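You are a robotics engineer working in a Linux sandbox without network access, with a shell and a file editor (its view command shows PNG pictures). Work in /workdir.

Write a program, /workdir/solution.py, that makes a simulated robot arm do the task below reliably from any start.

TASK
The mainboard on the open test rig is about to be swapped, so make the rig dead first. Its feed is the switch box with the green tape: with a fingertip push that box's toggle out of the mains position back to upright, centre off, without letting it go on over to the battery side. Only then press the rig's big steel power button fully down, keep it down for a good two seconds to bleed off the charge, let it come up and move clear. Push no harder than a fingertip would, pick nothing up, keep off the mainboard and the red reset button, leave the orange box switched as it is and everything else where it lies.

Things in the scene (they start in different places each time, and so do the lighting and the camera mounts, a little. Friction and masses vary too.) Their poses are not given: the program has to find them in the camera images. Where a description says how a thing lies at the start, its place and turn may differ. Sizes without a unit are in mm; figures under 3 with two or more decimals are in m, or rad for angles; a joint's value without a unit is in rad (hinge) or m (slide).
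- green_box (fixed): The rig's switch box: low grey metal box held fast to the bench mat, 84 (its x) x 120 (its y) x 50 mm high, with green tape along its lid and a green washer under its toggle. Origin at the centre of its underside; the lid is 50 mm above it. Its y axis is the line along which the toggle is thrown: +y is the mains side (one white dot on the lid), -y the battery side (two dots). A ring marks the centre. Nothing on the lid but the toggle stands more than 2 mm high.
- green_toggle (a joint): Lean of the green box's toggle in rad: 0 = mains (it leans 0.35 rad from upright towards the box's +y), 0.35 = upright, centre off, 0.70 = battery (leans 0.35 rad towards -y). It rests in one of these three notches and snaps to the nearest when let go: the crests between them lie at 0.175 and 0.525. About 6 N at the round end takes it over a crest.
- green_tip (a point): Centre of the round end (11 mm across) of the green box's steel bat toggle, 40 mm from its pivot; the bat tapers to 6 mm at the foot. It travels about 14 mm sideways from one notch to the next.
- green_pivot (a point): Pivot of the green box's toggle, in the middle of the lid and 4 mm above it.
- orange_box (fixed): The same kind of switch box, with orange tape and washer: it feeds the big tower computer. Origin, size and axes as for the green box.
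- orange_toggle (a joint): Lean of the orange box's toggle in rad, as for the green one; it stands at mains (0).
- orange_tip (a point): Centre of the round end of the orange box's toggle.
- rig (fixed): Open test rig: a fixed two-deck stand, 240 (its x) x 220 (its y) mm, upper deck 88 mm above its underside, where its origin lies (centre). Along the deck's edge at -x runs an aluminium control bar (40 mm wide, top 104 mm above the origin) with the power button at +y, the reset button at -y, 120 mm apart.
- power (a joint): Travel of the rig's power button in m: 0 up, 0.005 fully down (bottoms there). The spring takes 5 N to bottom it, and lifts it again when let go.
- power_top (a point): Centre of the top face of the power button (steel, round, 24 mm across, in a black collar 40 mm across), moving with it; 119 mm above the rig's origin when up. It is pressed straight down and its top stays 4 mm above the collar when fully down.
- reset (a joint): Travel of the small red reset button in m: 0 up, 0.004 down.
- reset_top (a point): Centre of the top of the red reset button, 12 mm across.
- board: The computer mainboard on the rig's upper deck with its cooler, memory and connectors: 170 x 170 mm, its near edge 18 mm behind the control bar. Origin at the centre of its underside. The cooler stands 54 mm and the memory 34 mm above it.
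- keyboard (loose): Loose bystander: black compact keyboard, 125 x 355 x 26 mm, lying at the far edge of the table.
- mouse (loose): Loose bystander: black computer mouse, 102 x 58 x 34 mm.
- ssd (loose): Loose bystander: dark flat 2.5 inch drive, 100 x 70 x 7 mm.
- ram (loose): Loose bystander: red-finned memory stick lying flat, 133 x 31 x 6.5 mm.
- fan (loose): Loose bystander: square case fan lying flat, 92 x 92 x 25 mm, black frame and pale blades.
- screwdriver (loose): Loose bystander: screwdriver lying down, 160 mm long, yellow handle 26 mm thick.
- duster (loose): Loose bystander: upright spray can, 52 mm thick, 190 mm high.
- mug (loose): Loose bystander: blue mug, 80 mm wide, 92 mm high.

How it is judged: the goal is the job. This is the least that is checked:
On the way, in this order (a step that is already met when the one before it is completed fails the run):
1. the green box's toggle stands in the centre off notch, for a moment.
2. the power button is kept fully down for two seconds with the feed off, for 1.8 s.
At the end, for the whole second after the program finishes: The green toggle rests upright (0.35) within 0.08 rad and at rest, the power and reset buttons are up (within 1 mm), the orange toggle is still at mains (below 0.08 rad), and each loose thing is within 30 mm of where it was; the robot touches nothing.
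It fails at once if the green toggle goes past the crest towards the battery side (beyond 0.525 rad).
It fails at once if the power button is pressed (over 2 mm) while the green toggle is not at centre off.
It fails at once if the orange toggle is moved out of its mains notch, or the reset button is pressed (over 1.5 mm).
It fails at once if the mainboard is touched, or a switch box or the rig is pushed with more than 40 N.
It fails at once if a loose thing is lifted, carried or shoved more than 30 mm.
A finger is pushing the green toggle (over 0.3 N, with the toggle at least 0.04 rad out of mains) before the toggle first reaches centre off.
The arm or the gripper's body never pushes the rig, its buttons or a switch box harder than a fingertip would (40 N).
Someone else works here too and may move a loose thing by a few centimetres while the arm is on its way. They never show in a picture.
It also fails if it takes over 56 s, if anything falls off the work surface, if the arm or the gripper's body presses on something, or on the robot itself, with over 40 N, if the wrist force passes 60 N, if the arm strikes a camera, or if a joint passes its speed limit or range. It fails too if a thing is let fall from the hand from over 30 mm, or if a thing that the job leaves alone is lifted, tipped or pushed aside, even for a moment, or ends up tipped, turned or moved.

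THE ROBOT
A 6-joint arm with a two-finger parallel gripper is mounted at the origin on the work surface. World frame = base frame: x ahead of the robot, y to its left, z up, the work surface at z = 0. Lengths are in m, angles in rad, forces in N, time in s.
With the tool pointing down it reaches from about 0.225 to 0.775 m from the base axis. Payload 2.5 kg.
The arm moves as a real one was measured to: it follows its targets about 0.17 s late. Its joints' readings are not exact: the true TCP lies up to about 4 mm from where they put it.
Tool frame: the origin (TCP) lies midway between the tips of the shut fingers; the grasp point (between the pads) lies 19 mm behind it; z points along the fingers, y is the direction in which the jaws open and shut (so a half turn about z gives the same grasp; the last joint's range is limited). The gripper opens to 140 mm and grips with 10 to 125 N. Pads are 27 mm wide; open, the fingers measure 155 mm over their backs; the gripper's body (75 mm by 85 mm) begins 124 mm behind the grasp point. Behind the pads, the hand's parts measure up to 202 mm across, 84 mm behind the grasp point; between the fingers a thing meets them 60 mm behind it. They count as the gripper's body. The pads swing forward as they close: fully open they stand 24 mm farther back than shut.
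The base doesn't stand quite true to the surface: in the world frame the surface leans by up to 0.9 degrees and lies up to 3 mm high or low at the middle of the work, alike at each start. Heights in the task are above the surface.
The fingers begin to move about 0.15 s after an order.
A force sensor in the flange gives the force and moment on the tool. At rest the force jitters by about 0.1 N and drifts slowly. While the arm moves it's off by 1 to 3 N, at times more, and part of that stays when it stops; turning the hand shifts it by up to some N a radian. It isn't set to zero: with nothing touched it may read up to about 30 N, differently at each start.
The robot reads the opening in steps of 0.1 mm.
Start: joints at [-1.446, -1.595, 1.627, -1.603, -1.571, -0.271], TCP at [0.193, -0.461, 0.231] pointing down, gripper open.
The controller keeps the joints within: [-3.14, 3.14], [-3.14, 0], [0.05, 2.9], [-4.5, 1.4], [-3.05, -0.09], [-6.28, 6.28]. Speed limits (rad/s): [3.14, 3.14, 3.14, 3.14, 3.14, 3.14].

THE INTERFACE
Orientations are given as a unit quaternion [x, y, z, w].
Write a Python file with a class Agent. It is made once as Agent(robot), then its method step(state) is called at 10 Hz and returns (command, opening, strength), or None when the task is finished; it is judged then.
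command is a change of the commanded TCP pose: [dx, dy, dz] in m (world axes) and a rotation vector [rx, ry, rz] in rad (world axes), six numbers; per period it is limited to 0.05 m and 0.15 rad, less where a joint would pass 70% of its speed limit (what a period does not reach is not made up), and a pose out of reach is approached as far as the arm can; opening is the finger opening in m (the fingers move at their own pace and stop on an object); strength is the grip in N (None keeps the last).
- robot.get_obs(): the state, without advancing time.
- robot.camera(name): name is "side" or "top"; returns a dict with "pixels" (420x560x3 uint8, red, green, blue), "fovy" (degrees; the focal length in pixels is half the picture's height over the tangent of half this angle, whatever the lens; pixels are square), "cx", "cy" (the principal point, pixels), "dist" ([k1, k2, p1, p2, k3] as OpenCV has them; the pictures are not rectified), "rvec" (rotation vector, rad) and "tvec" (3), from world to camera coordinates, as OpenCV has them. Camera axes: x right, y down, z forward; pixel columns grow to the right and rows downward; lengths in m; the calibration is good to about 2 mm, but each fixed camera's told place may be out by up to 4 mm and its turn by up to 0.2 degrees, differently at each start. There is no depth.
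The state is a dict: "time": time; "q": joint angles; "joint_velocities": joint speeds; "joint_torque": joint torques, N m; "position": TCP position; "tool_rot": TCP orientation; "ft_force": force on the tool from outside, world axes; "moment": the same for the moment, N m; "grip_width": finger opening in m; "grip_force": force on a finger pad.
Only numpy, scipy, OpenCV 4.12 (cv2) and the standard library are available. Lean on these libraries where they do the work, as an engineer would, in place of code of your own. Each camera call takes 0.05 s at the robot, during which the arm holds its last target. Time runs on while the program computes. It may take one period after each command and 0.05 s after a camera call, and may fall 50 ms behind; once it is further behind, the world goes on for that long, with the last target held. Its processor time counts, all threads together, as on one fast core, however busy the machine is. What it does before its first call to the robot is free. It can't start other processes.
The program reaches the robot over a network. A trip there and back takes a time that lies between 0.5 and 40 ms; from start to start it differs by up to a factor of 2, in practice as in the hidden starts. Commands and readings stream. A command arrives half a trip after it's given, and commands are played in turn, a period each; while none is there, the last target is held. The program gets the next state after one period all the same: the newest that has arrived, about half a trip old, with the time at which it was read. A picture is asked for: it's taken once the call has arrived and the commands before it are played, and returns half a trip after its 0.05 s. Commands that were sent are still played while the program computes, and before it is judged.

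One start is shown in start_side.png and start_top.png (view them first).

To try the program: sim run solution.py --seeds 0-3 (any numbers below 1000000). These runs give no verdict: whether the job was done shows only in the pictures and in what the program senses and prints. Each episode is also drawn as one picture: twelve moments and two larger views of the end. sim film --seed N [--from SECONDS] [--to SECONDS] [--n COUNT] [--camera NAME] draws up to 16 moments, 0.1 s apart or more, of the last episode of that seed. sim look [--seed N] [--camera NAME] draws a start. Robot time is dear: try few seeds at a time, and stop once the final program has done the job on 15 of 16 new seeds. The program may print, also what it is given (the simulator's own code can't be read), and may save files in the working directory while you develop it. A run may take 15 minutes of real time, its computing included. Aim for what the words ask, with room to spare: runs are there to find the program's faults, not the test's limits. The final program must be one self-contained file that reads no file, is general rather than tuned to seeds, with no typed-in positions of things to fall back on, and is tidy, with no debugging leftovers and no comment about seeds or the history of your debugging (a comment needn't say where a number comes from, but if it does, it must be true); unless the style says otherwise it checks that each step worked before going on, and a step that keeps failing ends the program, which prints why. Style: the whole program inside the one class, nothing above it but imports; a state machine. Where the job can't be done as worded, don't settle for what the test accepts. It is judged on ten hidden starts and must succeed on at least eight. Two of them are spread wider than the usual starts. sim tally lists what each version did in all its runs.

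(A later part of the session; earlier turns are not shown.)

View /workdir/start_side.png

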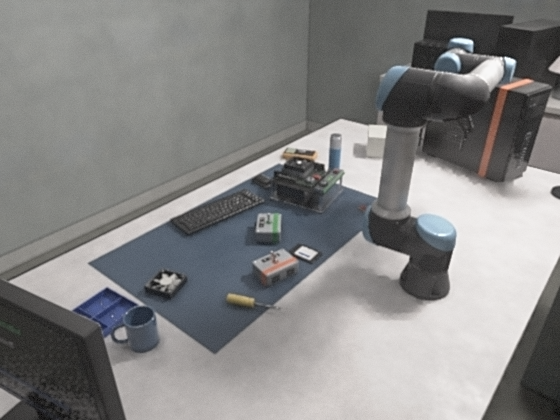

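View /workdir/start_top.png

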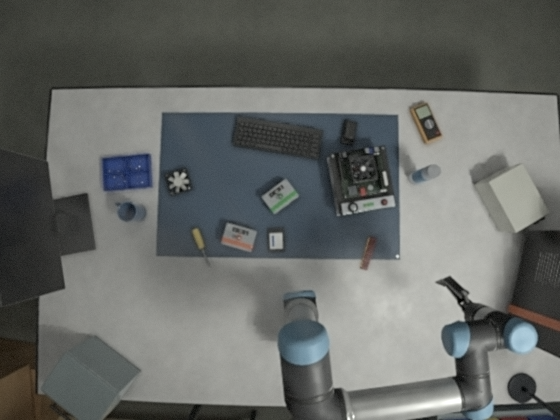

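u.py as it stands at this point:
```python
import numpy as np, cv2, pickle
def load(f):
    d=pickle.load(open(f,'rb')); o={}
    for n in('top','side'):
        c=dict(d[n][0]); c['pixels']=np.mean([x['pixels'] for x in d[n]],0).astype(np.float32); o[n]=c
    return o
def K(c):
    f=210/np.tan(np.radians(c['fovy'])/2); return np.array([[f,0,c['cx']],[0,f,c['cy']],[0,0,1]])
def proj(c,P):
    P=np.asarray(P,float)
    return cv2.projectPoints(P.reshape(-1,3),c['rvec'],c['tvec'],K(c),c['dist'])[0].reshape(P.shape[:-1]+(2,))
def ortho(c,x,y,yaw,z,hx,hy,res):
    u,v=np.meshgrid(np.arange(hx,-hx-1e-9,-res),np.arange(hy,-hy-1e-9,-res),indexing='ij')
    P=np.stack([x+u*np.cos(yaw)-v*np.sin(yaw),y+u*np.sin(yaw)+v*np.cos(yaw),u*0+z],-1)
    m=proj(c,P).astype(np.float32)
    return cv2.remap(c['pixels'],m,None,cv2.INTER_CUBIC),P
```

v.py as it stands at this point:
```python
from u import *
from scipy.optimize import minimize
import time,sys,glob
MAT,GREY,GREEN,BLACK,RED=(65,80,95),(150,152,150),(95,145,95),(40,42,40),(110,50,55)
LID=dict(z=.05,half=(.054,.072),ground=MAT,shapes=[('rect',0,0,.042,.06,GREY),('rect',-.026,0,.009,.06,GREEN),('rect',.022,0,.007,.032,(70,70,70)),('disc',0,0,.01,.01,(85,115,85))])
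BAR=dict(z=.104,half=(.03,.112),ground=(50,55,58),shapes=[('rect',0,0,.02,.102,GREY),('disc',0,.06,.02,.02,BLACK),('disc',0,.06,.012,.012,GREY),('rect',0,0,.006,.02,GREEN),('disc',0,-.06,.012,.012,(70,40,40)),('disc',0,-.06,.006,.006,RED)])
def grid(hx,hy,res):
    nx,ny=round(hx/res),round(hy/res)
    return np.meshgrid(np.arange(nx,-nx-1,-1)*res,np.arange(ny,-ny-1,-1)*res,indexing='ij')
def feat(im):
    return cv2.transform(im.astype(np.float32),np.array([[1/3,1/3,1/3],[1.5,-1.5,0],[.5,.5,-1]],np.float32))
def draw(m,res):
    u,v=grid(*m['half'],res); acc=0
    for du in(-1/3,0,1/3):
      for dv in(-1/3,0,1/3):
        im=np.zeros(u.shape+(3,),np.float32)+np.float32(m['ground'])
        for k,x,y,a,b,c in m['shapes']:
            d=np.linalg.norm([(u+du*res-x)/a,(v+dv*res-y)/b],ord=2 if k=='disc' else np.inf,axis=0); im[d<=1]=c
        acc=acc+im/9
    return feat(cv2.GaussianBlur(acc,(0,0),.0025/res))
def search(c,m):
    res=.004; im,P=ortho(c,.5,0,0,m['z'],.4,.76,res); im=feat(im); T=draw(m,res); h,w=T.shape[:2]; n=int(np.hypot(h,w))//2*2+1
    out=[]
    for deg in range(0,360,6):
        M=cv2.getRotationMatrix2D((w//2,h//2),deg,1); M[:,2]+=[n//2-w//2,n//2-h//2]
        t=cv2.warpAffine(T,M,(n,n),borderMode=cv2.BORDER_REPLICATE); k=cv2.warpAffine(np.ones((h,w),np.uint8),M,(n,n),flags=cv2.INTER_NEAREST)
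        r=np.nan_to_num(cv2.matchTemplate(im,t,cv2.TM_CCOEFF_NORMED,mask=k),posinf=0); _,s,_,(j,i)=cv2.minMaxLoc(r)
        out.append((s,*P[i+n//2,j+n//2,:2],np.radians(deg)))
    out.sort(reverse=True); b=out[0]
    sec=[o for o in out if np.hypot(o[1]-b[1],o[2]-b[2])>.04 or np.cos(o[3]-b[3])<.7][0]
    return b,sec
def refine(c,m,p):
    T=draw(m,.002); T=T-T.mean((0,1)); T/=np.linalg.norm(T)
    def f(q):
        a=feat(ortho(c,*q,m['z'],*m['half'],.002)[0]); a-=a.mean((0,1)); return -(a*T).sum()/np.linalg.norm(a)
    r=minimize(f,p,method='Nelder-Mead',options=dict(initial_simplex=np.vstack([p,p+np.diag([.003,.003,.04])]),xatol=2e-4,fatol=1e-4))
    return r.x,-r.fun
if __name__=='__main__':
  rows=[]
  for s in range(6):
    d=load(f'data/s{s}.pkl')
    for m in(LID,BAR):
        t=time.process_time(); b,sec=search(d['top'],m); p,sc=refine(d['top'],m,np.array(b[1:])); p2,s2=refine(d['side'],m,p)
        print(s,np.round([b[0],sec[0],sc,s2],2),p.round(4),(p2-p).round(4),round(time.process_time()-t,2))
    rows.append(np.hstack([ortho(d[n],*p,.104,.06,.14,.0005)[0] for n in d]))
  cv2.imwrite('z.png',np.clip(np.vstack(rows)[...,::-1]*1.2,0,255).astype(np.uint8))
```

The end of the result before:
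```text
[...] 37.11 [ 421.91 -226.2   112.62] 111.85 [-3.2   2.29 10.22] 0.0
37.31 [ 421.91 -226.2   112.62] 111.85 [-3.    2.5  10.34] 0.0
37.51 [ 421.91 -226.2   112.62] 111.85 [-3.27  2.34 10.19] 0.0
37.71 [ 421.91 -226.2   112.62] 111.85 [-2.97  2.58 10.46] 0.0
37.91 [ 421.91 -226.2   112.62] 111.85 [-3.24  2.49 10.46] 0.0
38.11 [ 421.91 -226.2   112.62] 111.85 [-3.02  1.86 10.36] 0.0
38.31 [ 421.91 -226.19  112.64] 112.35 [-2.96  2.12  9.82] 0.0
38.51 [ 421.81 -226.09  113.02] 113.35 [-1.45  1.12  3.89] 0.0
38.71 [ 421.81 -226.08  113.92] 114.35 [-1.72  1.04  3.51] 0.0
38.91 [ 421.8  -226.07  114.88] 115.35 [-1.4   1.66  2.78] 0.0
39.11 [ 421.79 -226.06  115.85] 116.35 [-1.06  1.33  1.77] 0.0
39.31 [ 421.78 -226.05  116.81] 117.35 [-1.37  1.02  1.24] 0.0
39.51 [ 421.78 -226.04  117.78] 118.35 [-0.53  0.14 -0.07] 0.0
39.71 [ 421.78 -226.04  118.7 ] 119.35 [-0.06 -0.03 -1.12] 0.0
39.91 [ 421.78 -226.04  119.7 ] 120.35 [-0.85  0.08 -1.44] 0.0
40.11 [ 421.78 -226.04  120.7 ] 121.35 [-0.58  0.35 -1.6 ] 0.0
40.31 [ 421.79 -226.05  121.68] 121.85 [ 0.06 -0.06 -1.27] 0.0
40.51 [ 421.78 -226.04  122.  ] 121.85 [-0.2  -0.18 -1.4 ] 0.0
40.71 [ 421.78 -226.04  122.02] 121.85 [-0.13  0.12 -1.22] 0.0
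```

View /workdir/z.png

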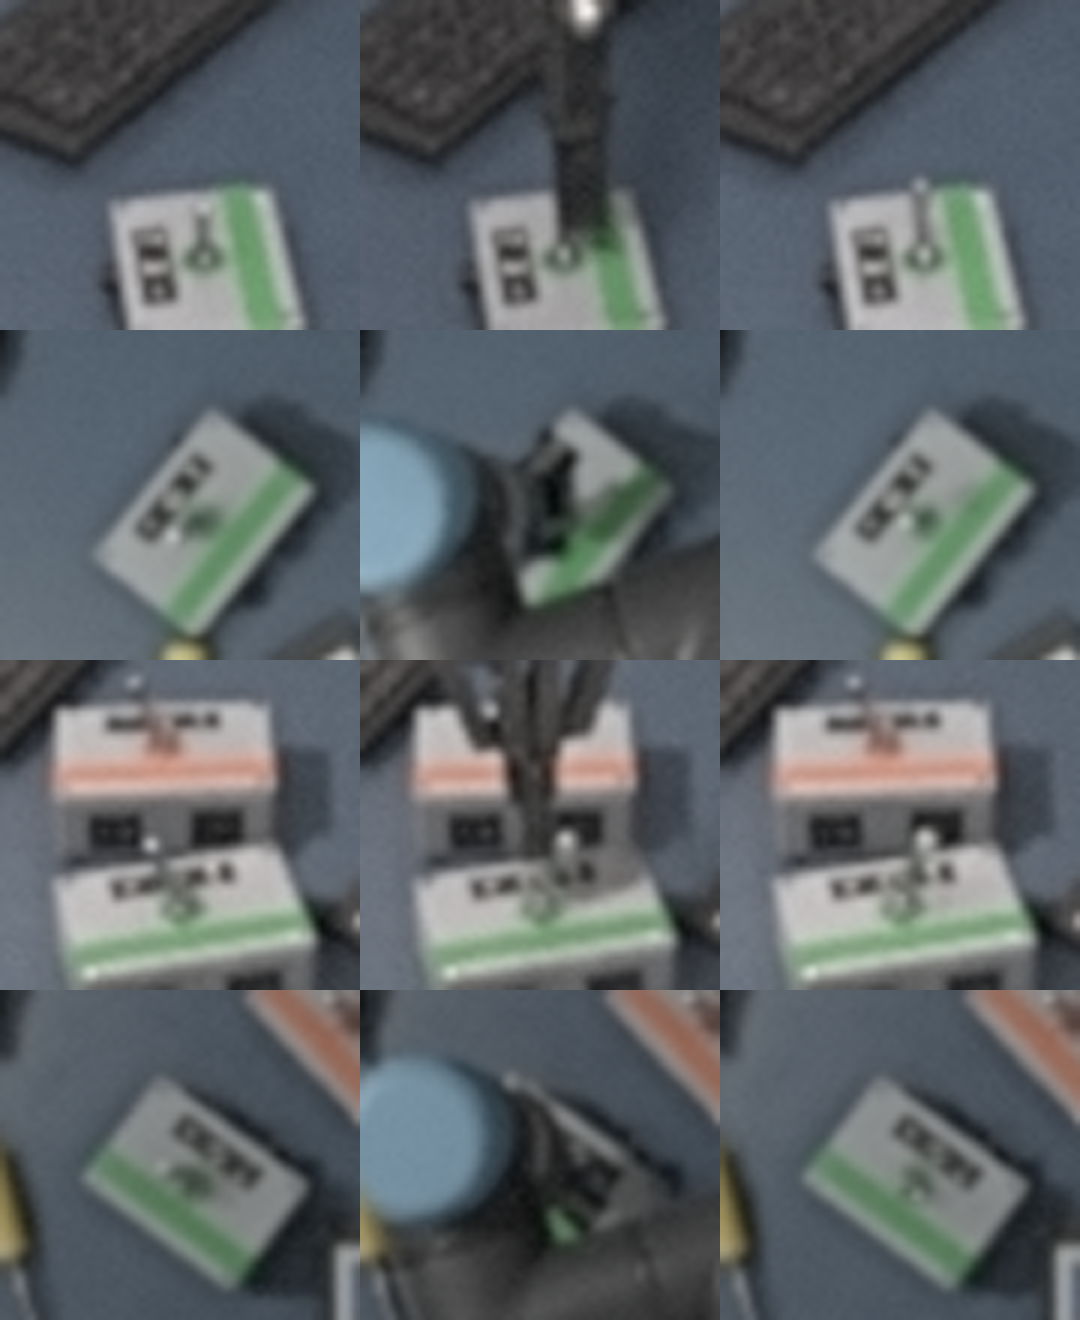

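```bash
cd /workdir; cat > solution.py <<'E'
from collections import Counter, deque

import cv2
import numpy as np
from scipy.optimize import minimize
from scipy.spatial.transform import Rotation


class Agent:
    """Switches the rig's feed off, then holds its power button down.

    The top camera locates the green box and the rig's control bar; the shut
    fingers do the rest by touch. Each state is a method, run once a period:

        look > feel_toggle > throw_toggle > feel_toggle (to confirm)
             > press_button > hold_button > release_button > finish

    with move and arrive carrying the hand from one place to the next.
    A hand pose is (x, y, z, yaw), pointing down. Units: m, rad, N, s.
    """

    # Motion
    PERIOD = 0.1
    GRIP = 60.0
    TRAVEL_Z = 0.27          # well above the spray can
    TRAVEL_REACH = 0.72      # comfortable reach at that height
    SPEED, ACCELERATION, TURN_SPEED = 0.42, 0.6, 1.1
    BUMP_FORCE = 20.0
    TRIES = 3
    LAST_TIME_TO_PARK = 47.0

    # Toggle; distances along the box's y axis unless they are heights
    TOUCH_FORCE = 2.5
    TOGGLE_CLEAR_Z, TOGGLE_PUSH_Z = 0.125, 0.075
    STANDOFF = 0.045         # from the pivot to where the stroke starts
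    STROKE_LIMIT = 0.036     # nothing felt by then: the finger has missed
    LANES = (0.0, 0.012, -0.012)   # sideways shift of each try
    # Measured on from the touch at mains: the first crest lies at 7 mm,
    # centre off at 14 mm and the crest towards battery at 21 mm.
    THROW_LIMIT, CENTRE_NEAR, CENTRE_FAR = 0.0115, 0.010, 0.017
    THROW_RISE = 0.35        # slope of the arc that the toggle's end follows

    # Power button
    BUTTON_Y = 0.06          # from the middle of the control bar
    BUTTON_START_Z, BUTTON_LOWEST_Z = 0.136, 0.102
    BOTTOM_FORCE, HOLD_FORCE, FIRM_FORCE = 7.0, 9.0, 14.0
    HOLD_TIME = 2.6

    # Views from above in the thing's own frame: height, half size, background
    # colour and shapes as (kind, x, y, half x, half y, colour).
    GREY, GREEN = (150, 152, 150), (95, 145, 95)
    LID = dict(z=0.05, half=(0.054, 0.072), ground=(65, 80, 95), shapes=[
        ("rect", 0, 0, 0.042, 0.060, GREY),
        ("rect", -0.026, 0, 0.009, 0.060, GREEN),             # tape
        ("rect", 0.022, 0, 0.007, 0.032, (70, 70, 70)),       # position marks
        ("disc", 0, 0, 0.010, 0.010, (85, 115, 85))])         # washer
    BAR = dict(z=0.104, half=(0.030, 0.112), ground=(50, 55, 58), shapes=[
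        ("rect", 0, 0, 0.020, 0.102, GREY),
        ("rect", 0, 0, 0.006, 0.020, GREEN),                  # label
        ("disc", 0, BUTTON_Y, 0.020, 0.020, (40, 42, 40)),    # power collar
        ("disc", 0, BUTTON_Y, 0.012, 0.012, GREY),            # power button
        ("disc", 0, -BUTTON_Y, 0.012, 0.012, (70, 40, 40)),   # reset collar
        ("disc", 0, -BUTTON_Y, 0.006, 0.006, (110, 50, 55))])  # reset button
    SEARCH_CENTRE, SEARCH_HALF = (0.5, 0.0, 0.0), (0.44, 0.84)
    LEAST_MATCH = 0.72

    def __init__(self, robot):
        self.robot = robot
        self.state = self.look
        self.obs = robot.get_obs()
        self.target = self.hand_pose()
        self.park = self.overhead(self.target)
        self.forces = deque(maxlen=3)
        self.tare = np.array(self.obs["ft_force"])
        self.failures = Counter()
        self.outcome = None
        self.since = 0.0
        self.waypoints, self.path, self.after_move = deque(), deque(), None
        self.box = self.bar = None
        self.stroke_start = self.push_dir = self.mains_at = None
        self.button = self.bottom_z = None
        self.trace = []

    def step(self, state):
        self.obs = state
        self.forces.append(np.array(state["ft_force"]))
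        before = self.target.copy()
        self.state()
        if self.state is None:
            return None
        dx, dy, dz, turn = self.target - before
        return [dx, dy, dz, 0.0, 0.0, turn], 0.0, self.GRIP

    # ---------------------------------------------------------------- states

    def look(self):
        """Find the green box and the control bar."""
        shots = [self.robot.camera("top") for _ in range(4)]
        view = dict(shots[0], pixels=self.features(np.mean([s["pixels"] for s in shots], axis=0)))
        if self.box is None:
            self.box = self.locate(view, self.LID)
        if self.bar is None:
            self.bar = self.locate(view, self.BAR)
        if self.box is None or self.bar is None:
            missing = "green box" if self.box is None else "rig's control bar"
            self.may_retry("look", f"cannot see the {missing}")
            return
        above = self.plan_stroke()
        self.go([self.park, self.overhead(above), above, self.stroke_start], self.feel_toggle)

    def feel_toggle(self):
        """Creep up to the toggle; where it is met tells which notch it is in."""
        stroke = self.stroke(self.obs["position"])
        if self.force_against(self.push_dir) > self.TOUCH_FORCE:
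            if self.mains_at is None:
                self.mains_at = stroke
            if stroke - self.mains_at > self.CENTRE_NEAR:
                self.go_to_button()
            else:
                self.mains_at = min(self.mains_at, stroke)
                self.enter(self.throw_toggle)
            return
        first = self.mains_at is None
        limit = self.STROKE_LIMIT if first else self.mains_at + self.CENTRE_FAR
        if self.stroke(self.target) > limit:
            self.retry_toggle("the toggle was not felt at " + ("mains" if first else "centre off"))
        else:
            self.creep(self.push_dir, 0.006 if first else 0.0035)

    def throw_toggle(self):
        """Push along the toggle's arc until it snaps away from the finger."""
        if self.force_against(self.push_dir) < 0.7 * self.TOUCH_FORCE:
            self.enter(self.feel_toggle)
        elif self.stroke(self.target) > self.mains_at + self.THROW_LIMIT:
            self.retry_toggle("the toggle was not felt to snap over")
        else:
            self.creep(self.push_dir + [0, 0, self.THROW_RISE], 0.004)

    def press_button(self):
        """Go down through the button's spring until it bottoms."""
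        force, z = self.record_button()
        if force > self.HOLD_FORCE:
            self.bottom_z = z
            if self.felt_spring():
                self.enter(self.hold_button)
            else:
                self.retry_button("the finger met something that does not give like the button")
        elif self.target[2] < self.BUTTON_LOWEST_Z:
            self.retry_button("the power button was not felt")
        else:
            speed = np.interp(force, (1.5, 3.5, self.HOLD_FORCE), (0.006, 0.002, 0.0005))
            self.creep([0, 0, -1], speed)

    def hold_button(self):
        """Keep the button bottomed; the count starts over if the force lapses."""
        force = self.force_against([0, 0, -1])
        if force < self.BOTTOM_FORCE:
            self.since = self.obs["time"]
        if self.target[2] < self.bottom_z - 0.004:
            self.retry_button("the finger slipped off the power button")
        elif self.obs["time"] - self.since > self.HOLD_TIME:
            self.enter(self.release_button)
        elif force < self.HOLD_FORCE:
            self.creep([0, 0, -1], 0.0005)
        elif force > self.FIRM_FORCE:
            self.creep([0, 0, 1], 0.0005)

    def release_button(self):
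        """Rise slowly, feel the button follow the finger up, and move clear."""
        _, z = self.record_button()
        if z < self.bottom_z + 0.009:
            self.creep([0, 0, 1], 0.006)
        elif self.felt_spring():
            self.outcome = "Done: the feed is at centre off and the power button was held down."
            way = [self.overhead(self.button)]
            if self.obs["time"] < self.LAST_TIME_TO_PARK:
                way.append(self.park)
            self.go(way, self.finish)
        else:
            self.retry_button("the power button was not felt to come up")

    def move(self):
        """Play the path to the next waypoint, unless something is in the way."""
        if self.outcome is None and np.linalg.norm(self.force()) > self.BUMP_FORCE:
            self.give_up("the hand bumped into something")
            return
        self.target = self.path.popleft()
        if not self.path:
            self.enter(self.arrive)

    def arrive(self):
        """Let the arm settle, check its pose and zero the force sensor."""
        last = len(self.waypoints) == 1
        if self.obs["time"] - self.since < (0.75 if last else 0.35):
            return
        error = self.hand_pose() - self.target
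        error[3] = self.wrap(error[3], 2 * np.pi)
        if np.linalg.norm(error[:3]) < 0.002 and abs(error[3]) < 0.02:
            self.waypoints.popleft()
            self.tare = np.mean(self.forces, axis=0)
            self.go(self.waypoints, self.after_move)
        elif self.obs["time"] - self.since > 2.0:
            self.give_up("the arm did not reach its target")

    def finish(self):
        print(self.outcome)
        self.state = None

    # ----------------------------------------------------------- transitions

    def enter(self, state):
        self.state, self.since, self.trace = state, self.obs["time"], []

    def go(self, waypoints, then):
        """Visit the waypoints in turn, then enter the given state."""
        self.waypoints, self.after_move = deque(waypoints), then
        if self.waypoints:
            self.path = deque(self.plan_path(self.target, self.waypoints[0]))
            self.enter(self.move)
        else:
            self.enter(then)

    def go_to_button(self):
        x, y, yaw = self.bar
        self.button = self.aligned_pose(
            x - self.BUTTON_Y * np.sin(yaw), y + self.BUTTON_Y * np.cos(yaw), self.BUTTON_START_Z, yaw)
        above = self.at_height(self.stroke_start, self.TOGGLE_CLEAR_Z)
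        self.go([above, self.overhead(above), self.overhead(self.button), self.button], self.press_button)

    def retry_toggle(self, why):
        if self.may_retry("toggle", why):
            back = self.stroke_start
            self.plan_stroke()
            self.go([back, self.stroke_start], self.feel_toggle)

    def retry_button(self, why):
        if self.may_retry("button", why):
            self.go([self.button], self.press_button)

    def may_retry(self, task, why):
        self.failures[task] += 1
        if self.failures[task] >= self.TRIES:
            self.give_up(why)
            return False
        print(f"Trying again: {why}.")
        return True

    def give_up(self, why):
        """Lift the hand and end; if it was already withdrawing, end at once."""
        withdrawing = self.outcome is not None
        if withdrawing:
            print(self.outcome)
        self.outcome = f"Stopped: {why}."
        self.go([] if withdrawing else [self.at_height(self.target, self.TRAVEL_Z)], self.finish)

    # ---------------------------------------------------------------- motion

    @staticmethod
    def wrap(angle, period):
        return (angle + period / 2) % period - period / 2

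    @staticmethod
    def at_height(pose, z):
        return np.array([pose[0], pose[1], z, pose[3]])

    def hand_pose(self):
        x_axis = Rotation.from_quat(self.obs["tool_rot"]).apply([1, 0, 0])
        return np.append(self.obs["position"], np.arctan2(x_axis[1], x_axis[0]))

    def overhead(self, pose):
        """The pose at travel height, drawn in if it is too far out."""
        high = self.at_height(pose, self.TRAVEL_Z)
        high[:2] *= min(1.0, self.TRAVEL_REACH / np.linalg.norm(high[:2]))
        return high

    def aligned_pose(self, x, y, z, yaw):
        """Jaws along a thing's y axis, whichever way round turns the wrist less."""
        carried = self.park[3] + np.arctan2(y, x) - np.arctan2(self.park[1], self.park[0])
        return np.array([x, y, z, carried + self.wrap(yaw - carried, np.pi)])

    def plan_path(self, start, goal):
        """Poses, one a period, of a smooth move that swings round the base."""
        a, b = (np.array([np.hypot(p[0], p[1]), np.arctan2(p[1], p[0]), p[2], p[3]]) for p in (start, goal))
        change = b - a
        length = np.linalg.norm(change[:3] * [1, max(a[0], b[0]), 1])
        turn = max(abs(change[3]), abs(change[3] - change[1]))
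        duration = np.pi / 2 * max(length / self.SPEED, turn / self.TURN_SPEED,
                                   np.sqrt(2 * length / self.ACCELERATION))
        phase = np.linspace(0, np.pi, int(duration / self.PERIOD) + 2)[1:, None]
        radius, bearing, z, yaw = (a + change * (1 - np.cos(phase)) / 2).T
        return np.column_stack([radius * np.cos(bearing), radius * np.sin(bearing), z, yaw])

    def plan_stroke(self):
        """Lay out the stroke from the box's mains side; returns the pose above its start."""
        x, y, yaw = self.box
        across, along = np.array([np.cos(yaw), np.sin(yaw)]), np.array([-np.sin(yaw), np.cos(yaw)])
        start = [x, y] + self.STANDOFF * along + self.LANES[self.failures["toggle"]] * across
        self.push_dir = np.append(-along, 0.0)
        self.stroke_start = self.aligned_pose(*start, self.TOGGLE_PUSH_Z, yaw)
        return self.at_height(self.stroke_start, self.TOGGLE_CLEAR_Z)

    def stroke(self, pose):
        return (pose[:3] - self.stroke_start[:3]) @ self.push_dir

    def creep(self, direction, speed):
        self.target = self.target + np.append(direction, 0.0) * speed * self.PERIOD

    # ----------------------------------------------------------------- touch

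    def force(self):
        return np.median(self.forces, axis=0) - self.tare

    def force_against(self, direction):
        return -self.force() @ direction

    def record_button(self):
        self.trace.append((self.force_against([0, 0, -1]), self.obs["position"][2]))
        return self.trace[-1]

    def felt_spring(self):
        """Whether the finger bore more load within the button's travel than just above it."""
        force, z = np.array(self.trace).T
        height = z - self.bottom_z
        within = force[(height > 0.001) & (height < 0.0035)]
        above = force[(height > 0.006) & (height < 0.009)]
        return within.size > 0 and np.median(within) - (np.median(above) if above.size else 0.0) > 1.0

    # ---------------------------------------------------------------- vision

    @staticmethod
    def features(rgb):
        """Brightness, red against green, and yellow against blue."""
        mix = np.float32([[1 / 3, 1 / 3, 1 / 3], [1.5, -1.5, 0], [0.5, 0.5, -1]])
        return cv2.transform(np.float32(rgb), mix)

    @staticmethod
    def grid(half, cell):
        """x and y of a picture's cells, with x upward and y to the left."""
        nx, ny = (round(h / cell) for h in half)
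        return np.mgrid[nx:-nx - 1:-1, ny:-ny - 1:-1] * cell

    def draw(self, model, cell):
        """The model as the camera would see it from straight above."""
        fine = 0.0005
        x, y = self.grid(model["half"], fine)
        picture = np.full(x.shape + (3,), model["ground"], np.float32)
        for kind, cx, cy, hx, hy, colour in model["shapes"]:
            order = 2 if kind == "disc" else np.inf
            picture[np.linalg.norm([(x - cx) / hx, (y - cy) / hy], order, axis=0) <= 1] = colour
        picture = cv2.GaussianBlur(self.features(picture), (0, 0), 0.0025 / fine)
        u, v = self.grid(model["half"], cell)
        return cv2.remap(picture, np.float32((y[0, 0] - v) / fine), np.float32((x[0, 0] - u) / fine),
                         cv2.INTER_LINEAR, borderMode=cv2.BORDER_REPLICATE)

    def rectify(self, view, place, z, half, cell):
        """The level plane at height z around place (x, y, yaw): its picture and world points."""
        u, v = self.grid(half, cell)
        c, s = np.cos(place[2]), np.sin(place[2])
        points = np.dstack([place[0] + c * u - s * v, place[1] + s * u + c * v, np.full_like(u, z)])
        focal = view["pixels"].shape[0] / 2 / np.tan(np.radians(view["fovy"]) / 2)
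        lens = np.array([[focal, 0, view["cx"]], [0, focal, view["cy"]], [0, 0, 1]])
        pixels, _ = cv2.projectPoints(points.reshape(-1, 3), view["rvec"], view["tvec"], lens, view["dist"])
        pixels = np.float32(pixels).reshape(u.shape + (2,))
        return cv2.remap(view["pixels"], pixels, None, cv2.INTER_CUBIC), points

    def search(self, view, model):
        """Rough place of the model: the best correlation over all places and turns."""
        cell = 0.005
        scene, points = self.rectify(view, self.SEARCH_CENTRE, model["z"], self.SEARCH_HALF, cell)
        pattern = self.draw(model, cell)
        h, w = pattern.shape[:2]
        mid = int(np.hypot(h, w)) // 2
        size = (2 * mid + 1, 2 * mid + 1)
        found = []
        for degrees in range(0, 360, 6):
            warp = cv2.getRotationMatrix2D((w // 2, h // 2), degrees, 1)
            warp[:, 2] += mid - w // 2, mid - h // 2
            turned = cv2.warpAffine(pattern, warp, size, borderMode=cv2.BORDER_REPLICATE)
            mask = cv2.warpAffine(np.ones((h, w), np.uint8), warp, size, flags=cv2.INTER_NEAREST)
            match = cv2.matchTemplate(scene, turned, cv2.TM_CCOEFF_NORMED, mask=mask)
            _, score, _, (col, row) = cv2.minMaxLoc(np.nan_to_num(match, posinf=0, neginf=0))
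            found.append((score, *points[row + mid, col + mid, :2], np.radians(degrees)))
        return np.array(max(found)[1:])

    def locate(self, view, model):
        """Place (x, y, yaw) of the model, or None if nothing looks enough like it."""
        cell = 0.002
        pattern = self.draw(model, cell)

        def mismatch(place):
            patch, _ = self.rectify(view, place, model["z"], model["half"], cell)
            return -cv2.matchTemplate(patch, pattern, cv2.TM_CCOEFF_NORMED).item()

        rough = self.search(view, model)
        simplex = np.vstack([rough, rough + np.diag([0.003, 0.003, 0.04])])
        fit = minimize(mismatch, rough, method="Nelder-Mead",
                       options=dict(initial_simplex=simplex, xatol=5e-4, fatol=1e-4, maxfev=120))
        return fit.x if -fit.fun > self.LEAST_MATCH else None
E
for s in $(seq 34 69); do f=$(sim look --seed $s --camera top | awk '{print $2}'); mv $f looks/top_$s.png; done
cat > tv.py <<'E'
from u import *
import solution,glob,time
from multiprocessing import Pool
cv2.setNumThreads(1)
mn=solution.minimize; last=[]
def m2(*a,**k):
    r=mn(*a,**k); last.append(-r.fun); return r
solution.minimize=m2
A=solution.Agent.__new__(solution.Agent); A.LEAST_MATCH=0
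cal=load('data/s4.pkl')['top']
def one(f):
    im=cv2.imread(f)[...,::-1].astype(np.float32); v=dict(cal,pixels=A.features(im)); t=time.process_time()
    b=A.locate(v,A.LID); r=A.locate(v,A.BAR); c=dict(cal,pixels=im)
    return f,last[-2:],b,r,time.process_time()-t,np.vstack([ortho(c,*b,.05,.055,.115,.00125)[0],ortho(c,*r,.104,.03,.115,.00125)[0]])
R=Pool(4).map(one,sorted(glob.glob('looks/*')))
for r in R: print(r[0],np.round(r[1],2),r[2].round(2),np.hypot(*r[2][:2]).round(2),r[3].round(2),round(r[4],1))
im=[r[-1] for r in R]
cv2.imwrite('z.png',np.clip(np.vstack([np.hstack(im[i:i+6]) for i in range(0,60,6)]),0,255)[...,::-1].astype(np.uint8))
E
python3 tv.py; python3 -c "
import pickle,numpy as np
L=pickle.load(open('data/e_540.pkl','rb'))[0]
for p in range(7):
  F=L[L[:,1]==p][:,8:11]; print(p,np.ptp(F,axis=0))"
```

View /workdir/z.png

```text
looks/top_10.png [0.88 0.88] [0.49 0.41 1.09] 0.64 [ 0.47 -0.2  -0.  ] 3.2
looks/top_11.png [0.87 0.79] [0.64 0.12 6.09] 0.65 [ 0.5  -0.2   6.23] 3.2
looks/top_12.png [0.87 0.88] [0.39 0.37 5.94] 0.54 [ 0.41 -0.2   0.18] 3.2
looks/top_13.png [0.8  0.92] [0.61 0.38 5.44] 0.72 [ 0.51 -0.19 -0.04] 3.1
looks/top_14.png [0.88 0.82] [0.51 0.11 0.8 ] 0.52 [ 0.46 -0.23  0.3 ] 3.1
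looks/top_15.png [0.88 0.92] [0.5  0.18 0.04] 0.53 [ 0.46 -0.09  0.  ] 3.2
looks/top_16.png [0.89 0.86] [0.47 0.05 0.19] 0.47 [ 0.42 -0.27  0.14] 3.2
looks/top_17.png [0.89 0.92] [0.53 0.13 0.74] 0.55 [ 0.56 -0.21  0.24] 3.1
looks/top_18.png [0.88 0.92] [0.53 0.15 0.76] 0.55 [ 0.52 -0.15  0.22] 3.6
looks/top_19.png [0.88 0.84] [0.49 0.05 0.61] 0.49 [ 0.49 -0.24  0.15] 3.4
looks/top_20.png [0.88 0.9 ] [0.48 0.16 1.77] 0.5 [ 0.53 -0.14  0.52] 3.3
looks/top_21.png [0.85 0.93] [0.59 0.2  5.47] 0.63 [ 0.45 -0.1   5.95] 3.4
looks/top_22.png [0.87 0.93] [0.57 0.2  1.03] 0.61 [ 0.5  -0.17  0.15] 3.1
looks/top_23.png [0.88 0.91] [0.45 0.37 6.07] 0.58 [ 0.44 -0.18  0.06] 3.1
looks/top_24.png [0.82 0.89] [0.6  0.33 5.66] 0.68 [ 0.51 -0.28  0.1 ] 3.1
looks/top_25.png [0.88 0.91] [0.47 0.37 0.96] 0.6 [ 0.42 -0.22  0.08] 3.2
looks/top_26.png [0.87 0.9 ] [0.6  0.18 5.6 ] 0.63 [ 0.44 -0.13  6.21] 3.1
looks/top_27.png [0.87 0.91] [0.56 0.44 5.93] 0.71 [ 0.52 -0.17  0.04] 4.2
looks/top_28.png [0.86 0.91] [0.52 0.41 1.42] 0.66 [ 0.53 -0.14  0.03] 4.4
looks/top_29.png [0.86 0.94] [0.4  0.44 0.28] 0.6 [ 0.47 -0.12  0.24] 4.4
looks/top_30.png [0.89 0.85] [0.41 0.11 5.95] 0.42 [ 0.4  -0.25  0.38] 3.2
looks/top_31.png [0.86 0.9 ] [0.52 0.5  5.86] 0.72 [ 0.44 -0.1   0.08] 4.3
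looks/top_32.png [0.88 0.91] [0.48 0.11 0.85] 0.49 [ 0.45 -0.24  0.2 ] 4.3
looks/top_33.png [0.84 0.89] [0.63 0.35 0.26] 0.72 [ 0.5  -0.21  6.16] 4.4
looks/top_34.png [0.89 0.9 ] [0.62 0.06 0.77] 0.62 [ 0.41 -0.2   6.03] 3.2
looks/top_35.png [0.86 0.74] [0.54 0.03 0.9 ] 0.54 [ 0.4  -0.26 -0.02] 4.4
looks/top_36.png [0.87 0.75] [0.45 0.33 1.13] 0.56 [ 0.39 -0.24  0.07] 4.4
looks/top_37.png [0.83 0.93] [0.52 0.33 5.68] 0.62 [ 0.51 -0.23  0.24] 4.4
looks/top_38.png [0.87 0.91] [0.56 0.1  0.33] 0.57 [ 0.49 -0.22  0.2 ] 3.5
looks/top_39.png [0.87 0.86] [0.54 0.09 6.21] 0.54 [ 0.54 -0.24  0.25] 4.4
looks/top_40.png [0.89 0.93] [0.45 0.12 0.11] 0.46 [ 0.43 -0.19  0.1 ] 4.3
looks/top_41.png [0.88 0.91] [0.54 0.08 0.83] 0.54 [ 0.57 -0.23  0.53] 4.4
looks/top_42.png [0.86 0.91] [0.56 0.38 0.95] 0.68 [ 0.54 -0.22  0.2 ] 4.3
looks/top_43.png [0.83 0.93] [0.47 0.4  6.16] 0.61 [ 0.48 -0.24  0.34] 4.3
looks/top_44.png [0.84 0.94] [0.43 0.44 0.2 ] 0.62 [ 0.51 -0.18  0.54] 4.5
looks/top_45.png [0.88 0.85] [0.52 0.09 0.58] 0.53 [ 0.49 -0.26  0.3 ] 4.3
looks/top_46.png [0.86 0.88] [0.54 0.43 0.87] 0.69 [ 0.47 -0.2   0.12] 4.2
looks/top_47.png [0.83 0.92] [0.6  0.36 1.11] 0.7 [ 0.56 -0.19 -0.03] 4.3
looks/top_48.png [0.88 0.92] [0.63 0.1  0.18] 0.64 [ 0.49 -0.22  0.  ] 4.5
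looks/top_49.png [0.85 0.94] [0.55 0.38 1.41] 0.67 [ 0.49 -0.19  0.17] 4.3
looks/top_50.png [0.83 0.9 ] [0.45 0.42 0.63] 0.62 [ 0.52 -0.15  0.49] 4.3
looks/top_51.png [0.88 0.92] [0.48 0.17 0.93] 0.51 [ 0.45 -0.15  0.1 ] 4.3
looks/top_52.png [0.88 0.9 ] [0.43 0.4  5.68] 0.59 [ 0.47 -0.18  0.06] 4.5
looks/top_53.png [0.87 0.91] [0.49 0.22 0.86] 0.53 [ 0.47 -0.12  0.42] 4.4
looks/top_54.png [0.87 0.88] [0.62 0.17 5.57] 0.65 [ 0.5  -0.13  6.21] 4.2
looks/top_55.png [0.89 0.87] [0.61 0.21 1.09] 0.64 [ 0.5  -0.08  6.09] 4.4
looks/top_56.png [0.87 0.91] [0.55 0.45 0.02] 0.71 [ 0.51 -0.16  0.22] 4.4
looks/top_57.png [0.89 0.92] [0.49 0.05 1.24] 0.5 [ 0.58 -0.24  0.48] 4.3
looks/top_58.png [0.87 0.92] [0.55 0.01 5.74] 0.55 [ 0.45 -0.25  6.22] 4.4
looks/top_59.png [0.86 0.91] [0.59 0.17 1.24] 0.62 [ 0.52 -0.11  6.23] 4.5
looks/top_60.png [0.86 0.86] [0.56 0.38 1.28] 0.68 [ 0.43 -0.23  0.19] 4.4
looks/top_61.png [0.86 0.91] [0.65 0.11 0.88] 0.66 [ 0.46 -0.17  6.06] 4.4
looks/top_62.png [0.89 0.74] [0.49 0.06 1.12] 0.49 [ 0.42 -0.25  0.02] 4.3
looks/top_63.png [0.84 0.94] [0.55 0.42 6.19] 0.69 [ 0.53 -0.17  0.17] 4.3
looks/top_64.png [0.88 0.88] [0.62 0.09 0.62] 0.63 [ 0.57 -0.21  0.08] 4.4
looks/top_65.png [0.86 0.83] [0.53 0.08 5.77] 0.54 [ 0.49 -0.26  0.19] 4.4
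looks/top_66.png [0.86 0.9 ] [0.57 0.19 0.11] 0.6 [ 0.5  -0.14  0.1 ] 4.5
looks/top_67.png [0.83 0.91] [0.51 0.53 0.04] 0.73 [ 0.5  -0.11  0.09] 4.5
looks/top_68.png [0.87 0.9 ] [0.47 0.32 0.51] 0.57 [ 0.49 -0.23  0.31] 4.5
looks/top_69.png [0.85 0.84] [ 0.65  0.32 -0.01] 0.73 [ 0.52 -0.26  0.03] 4.4
0 [5.72320139 7.13733851 3.61098787]
1 [0.59177314 0.6488296  0.42774364]
2 [1.69816633 2.21583065 2.01264996]
3 [2.80533056 3.40366748 3.33549822]
4 [0.61362167 0.91557766 0.7804802 ]
5 [1.95457477 1.64301678 1.93259381]
6 [1.9384759  1.28845686 1.44479166]
```

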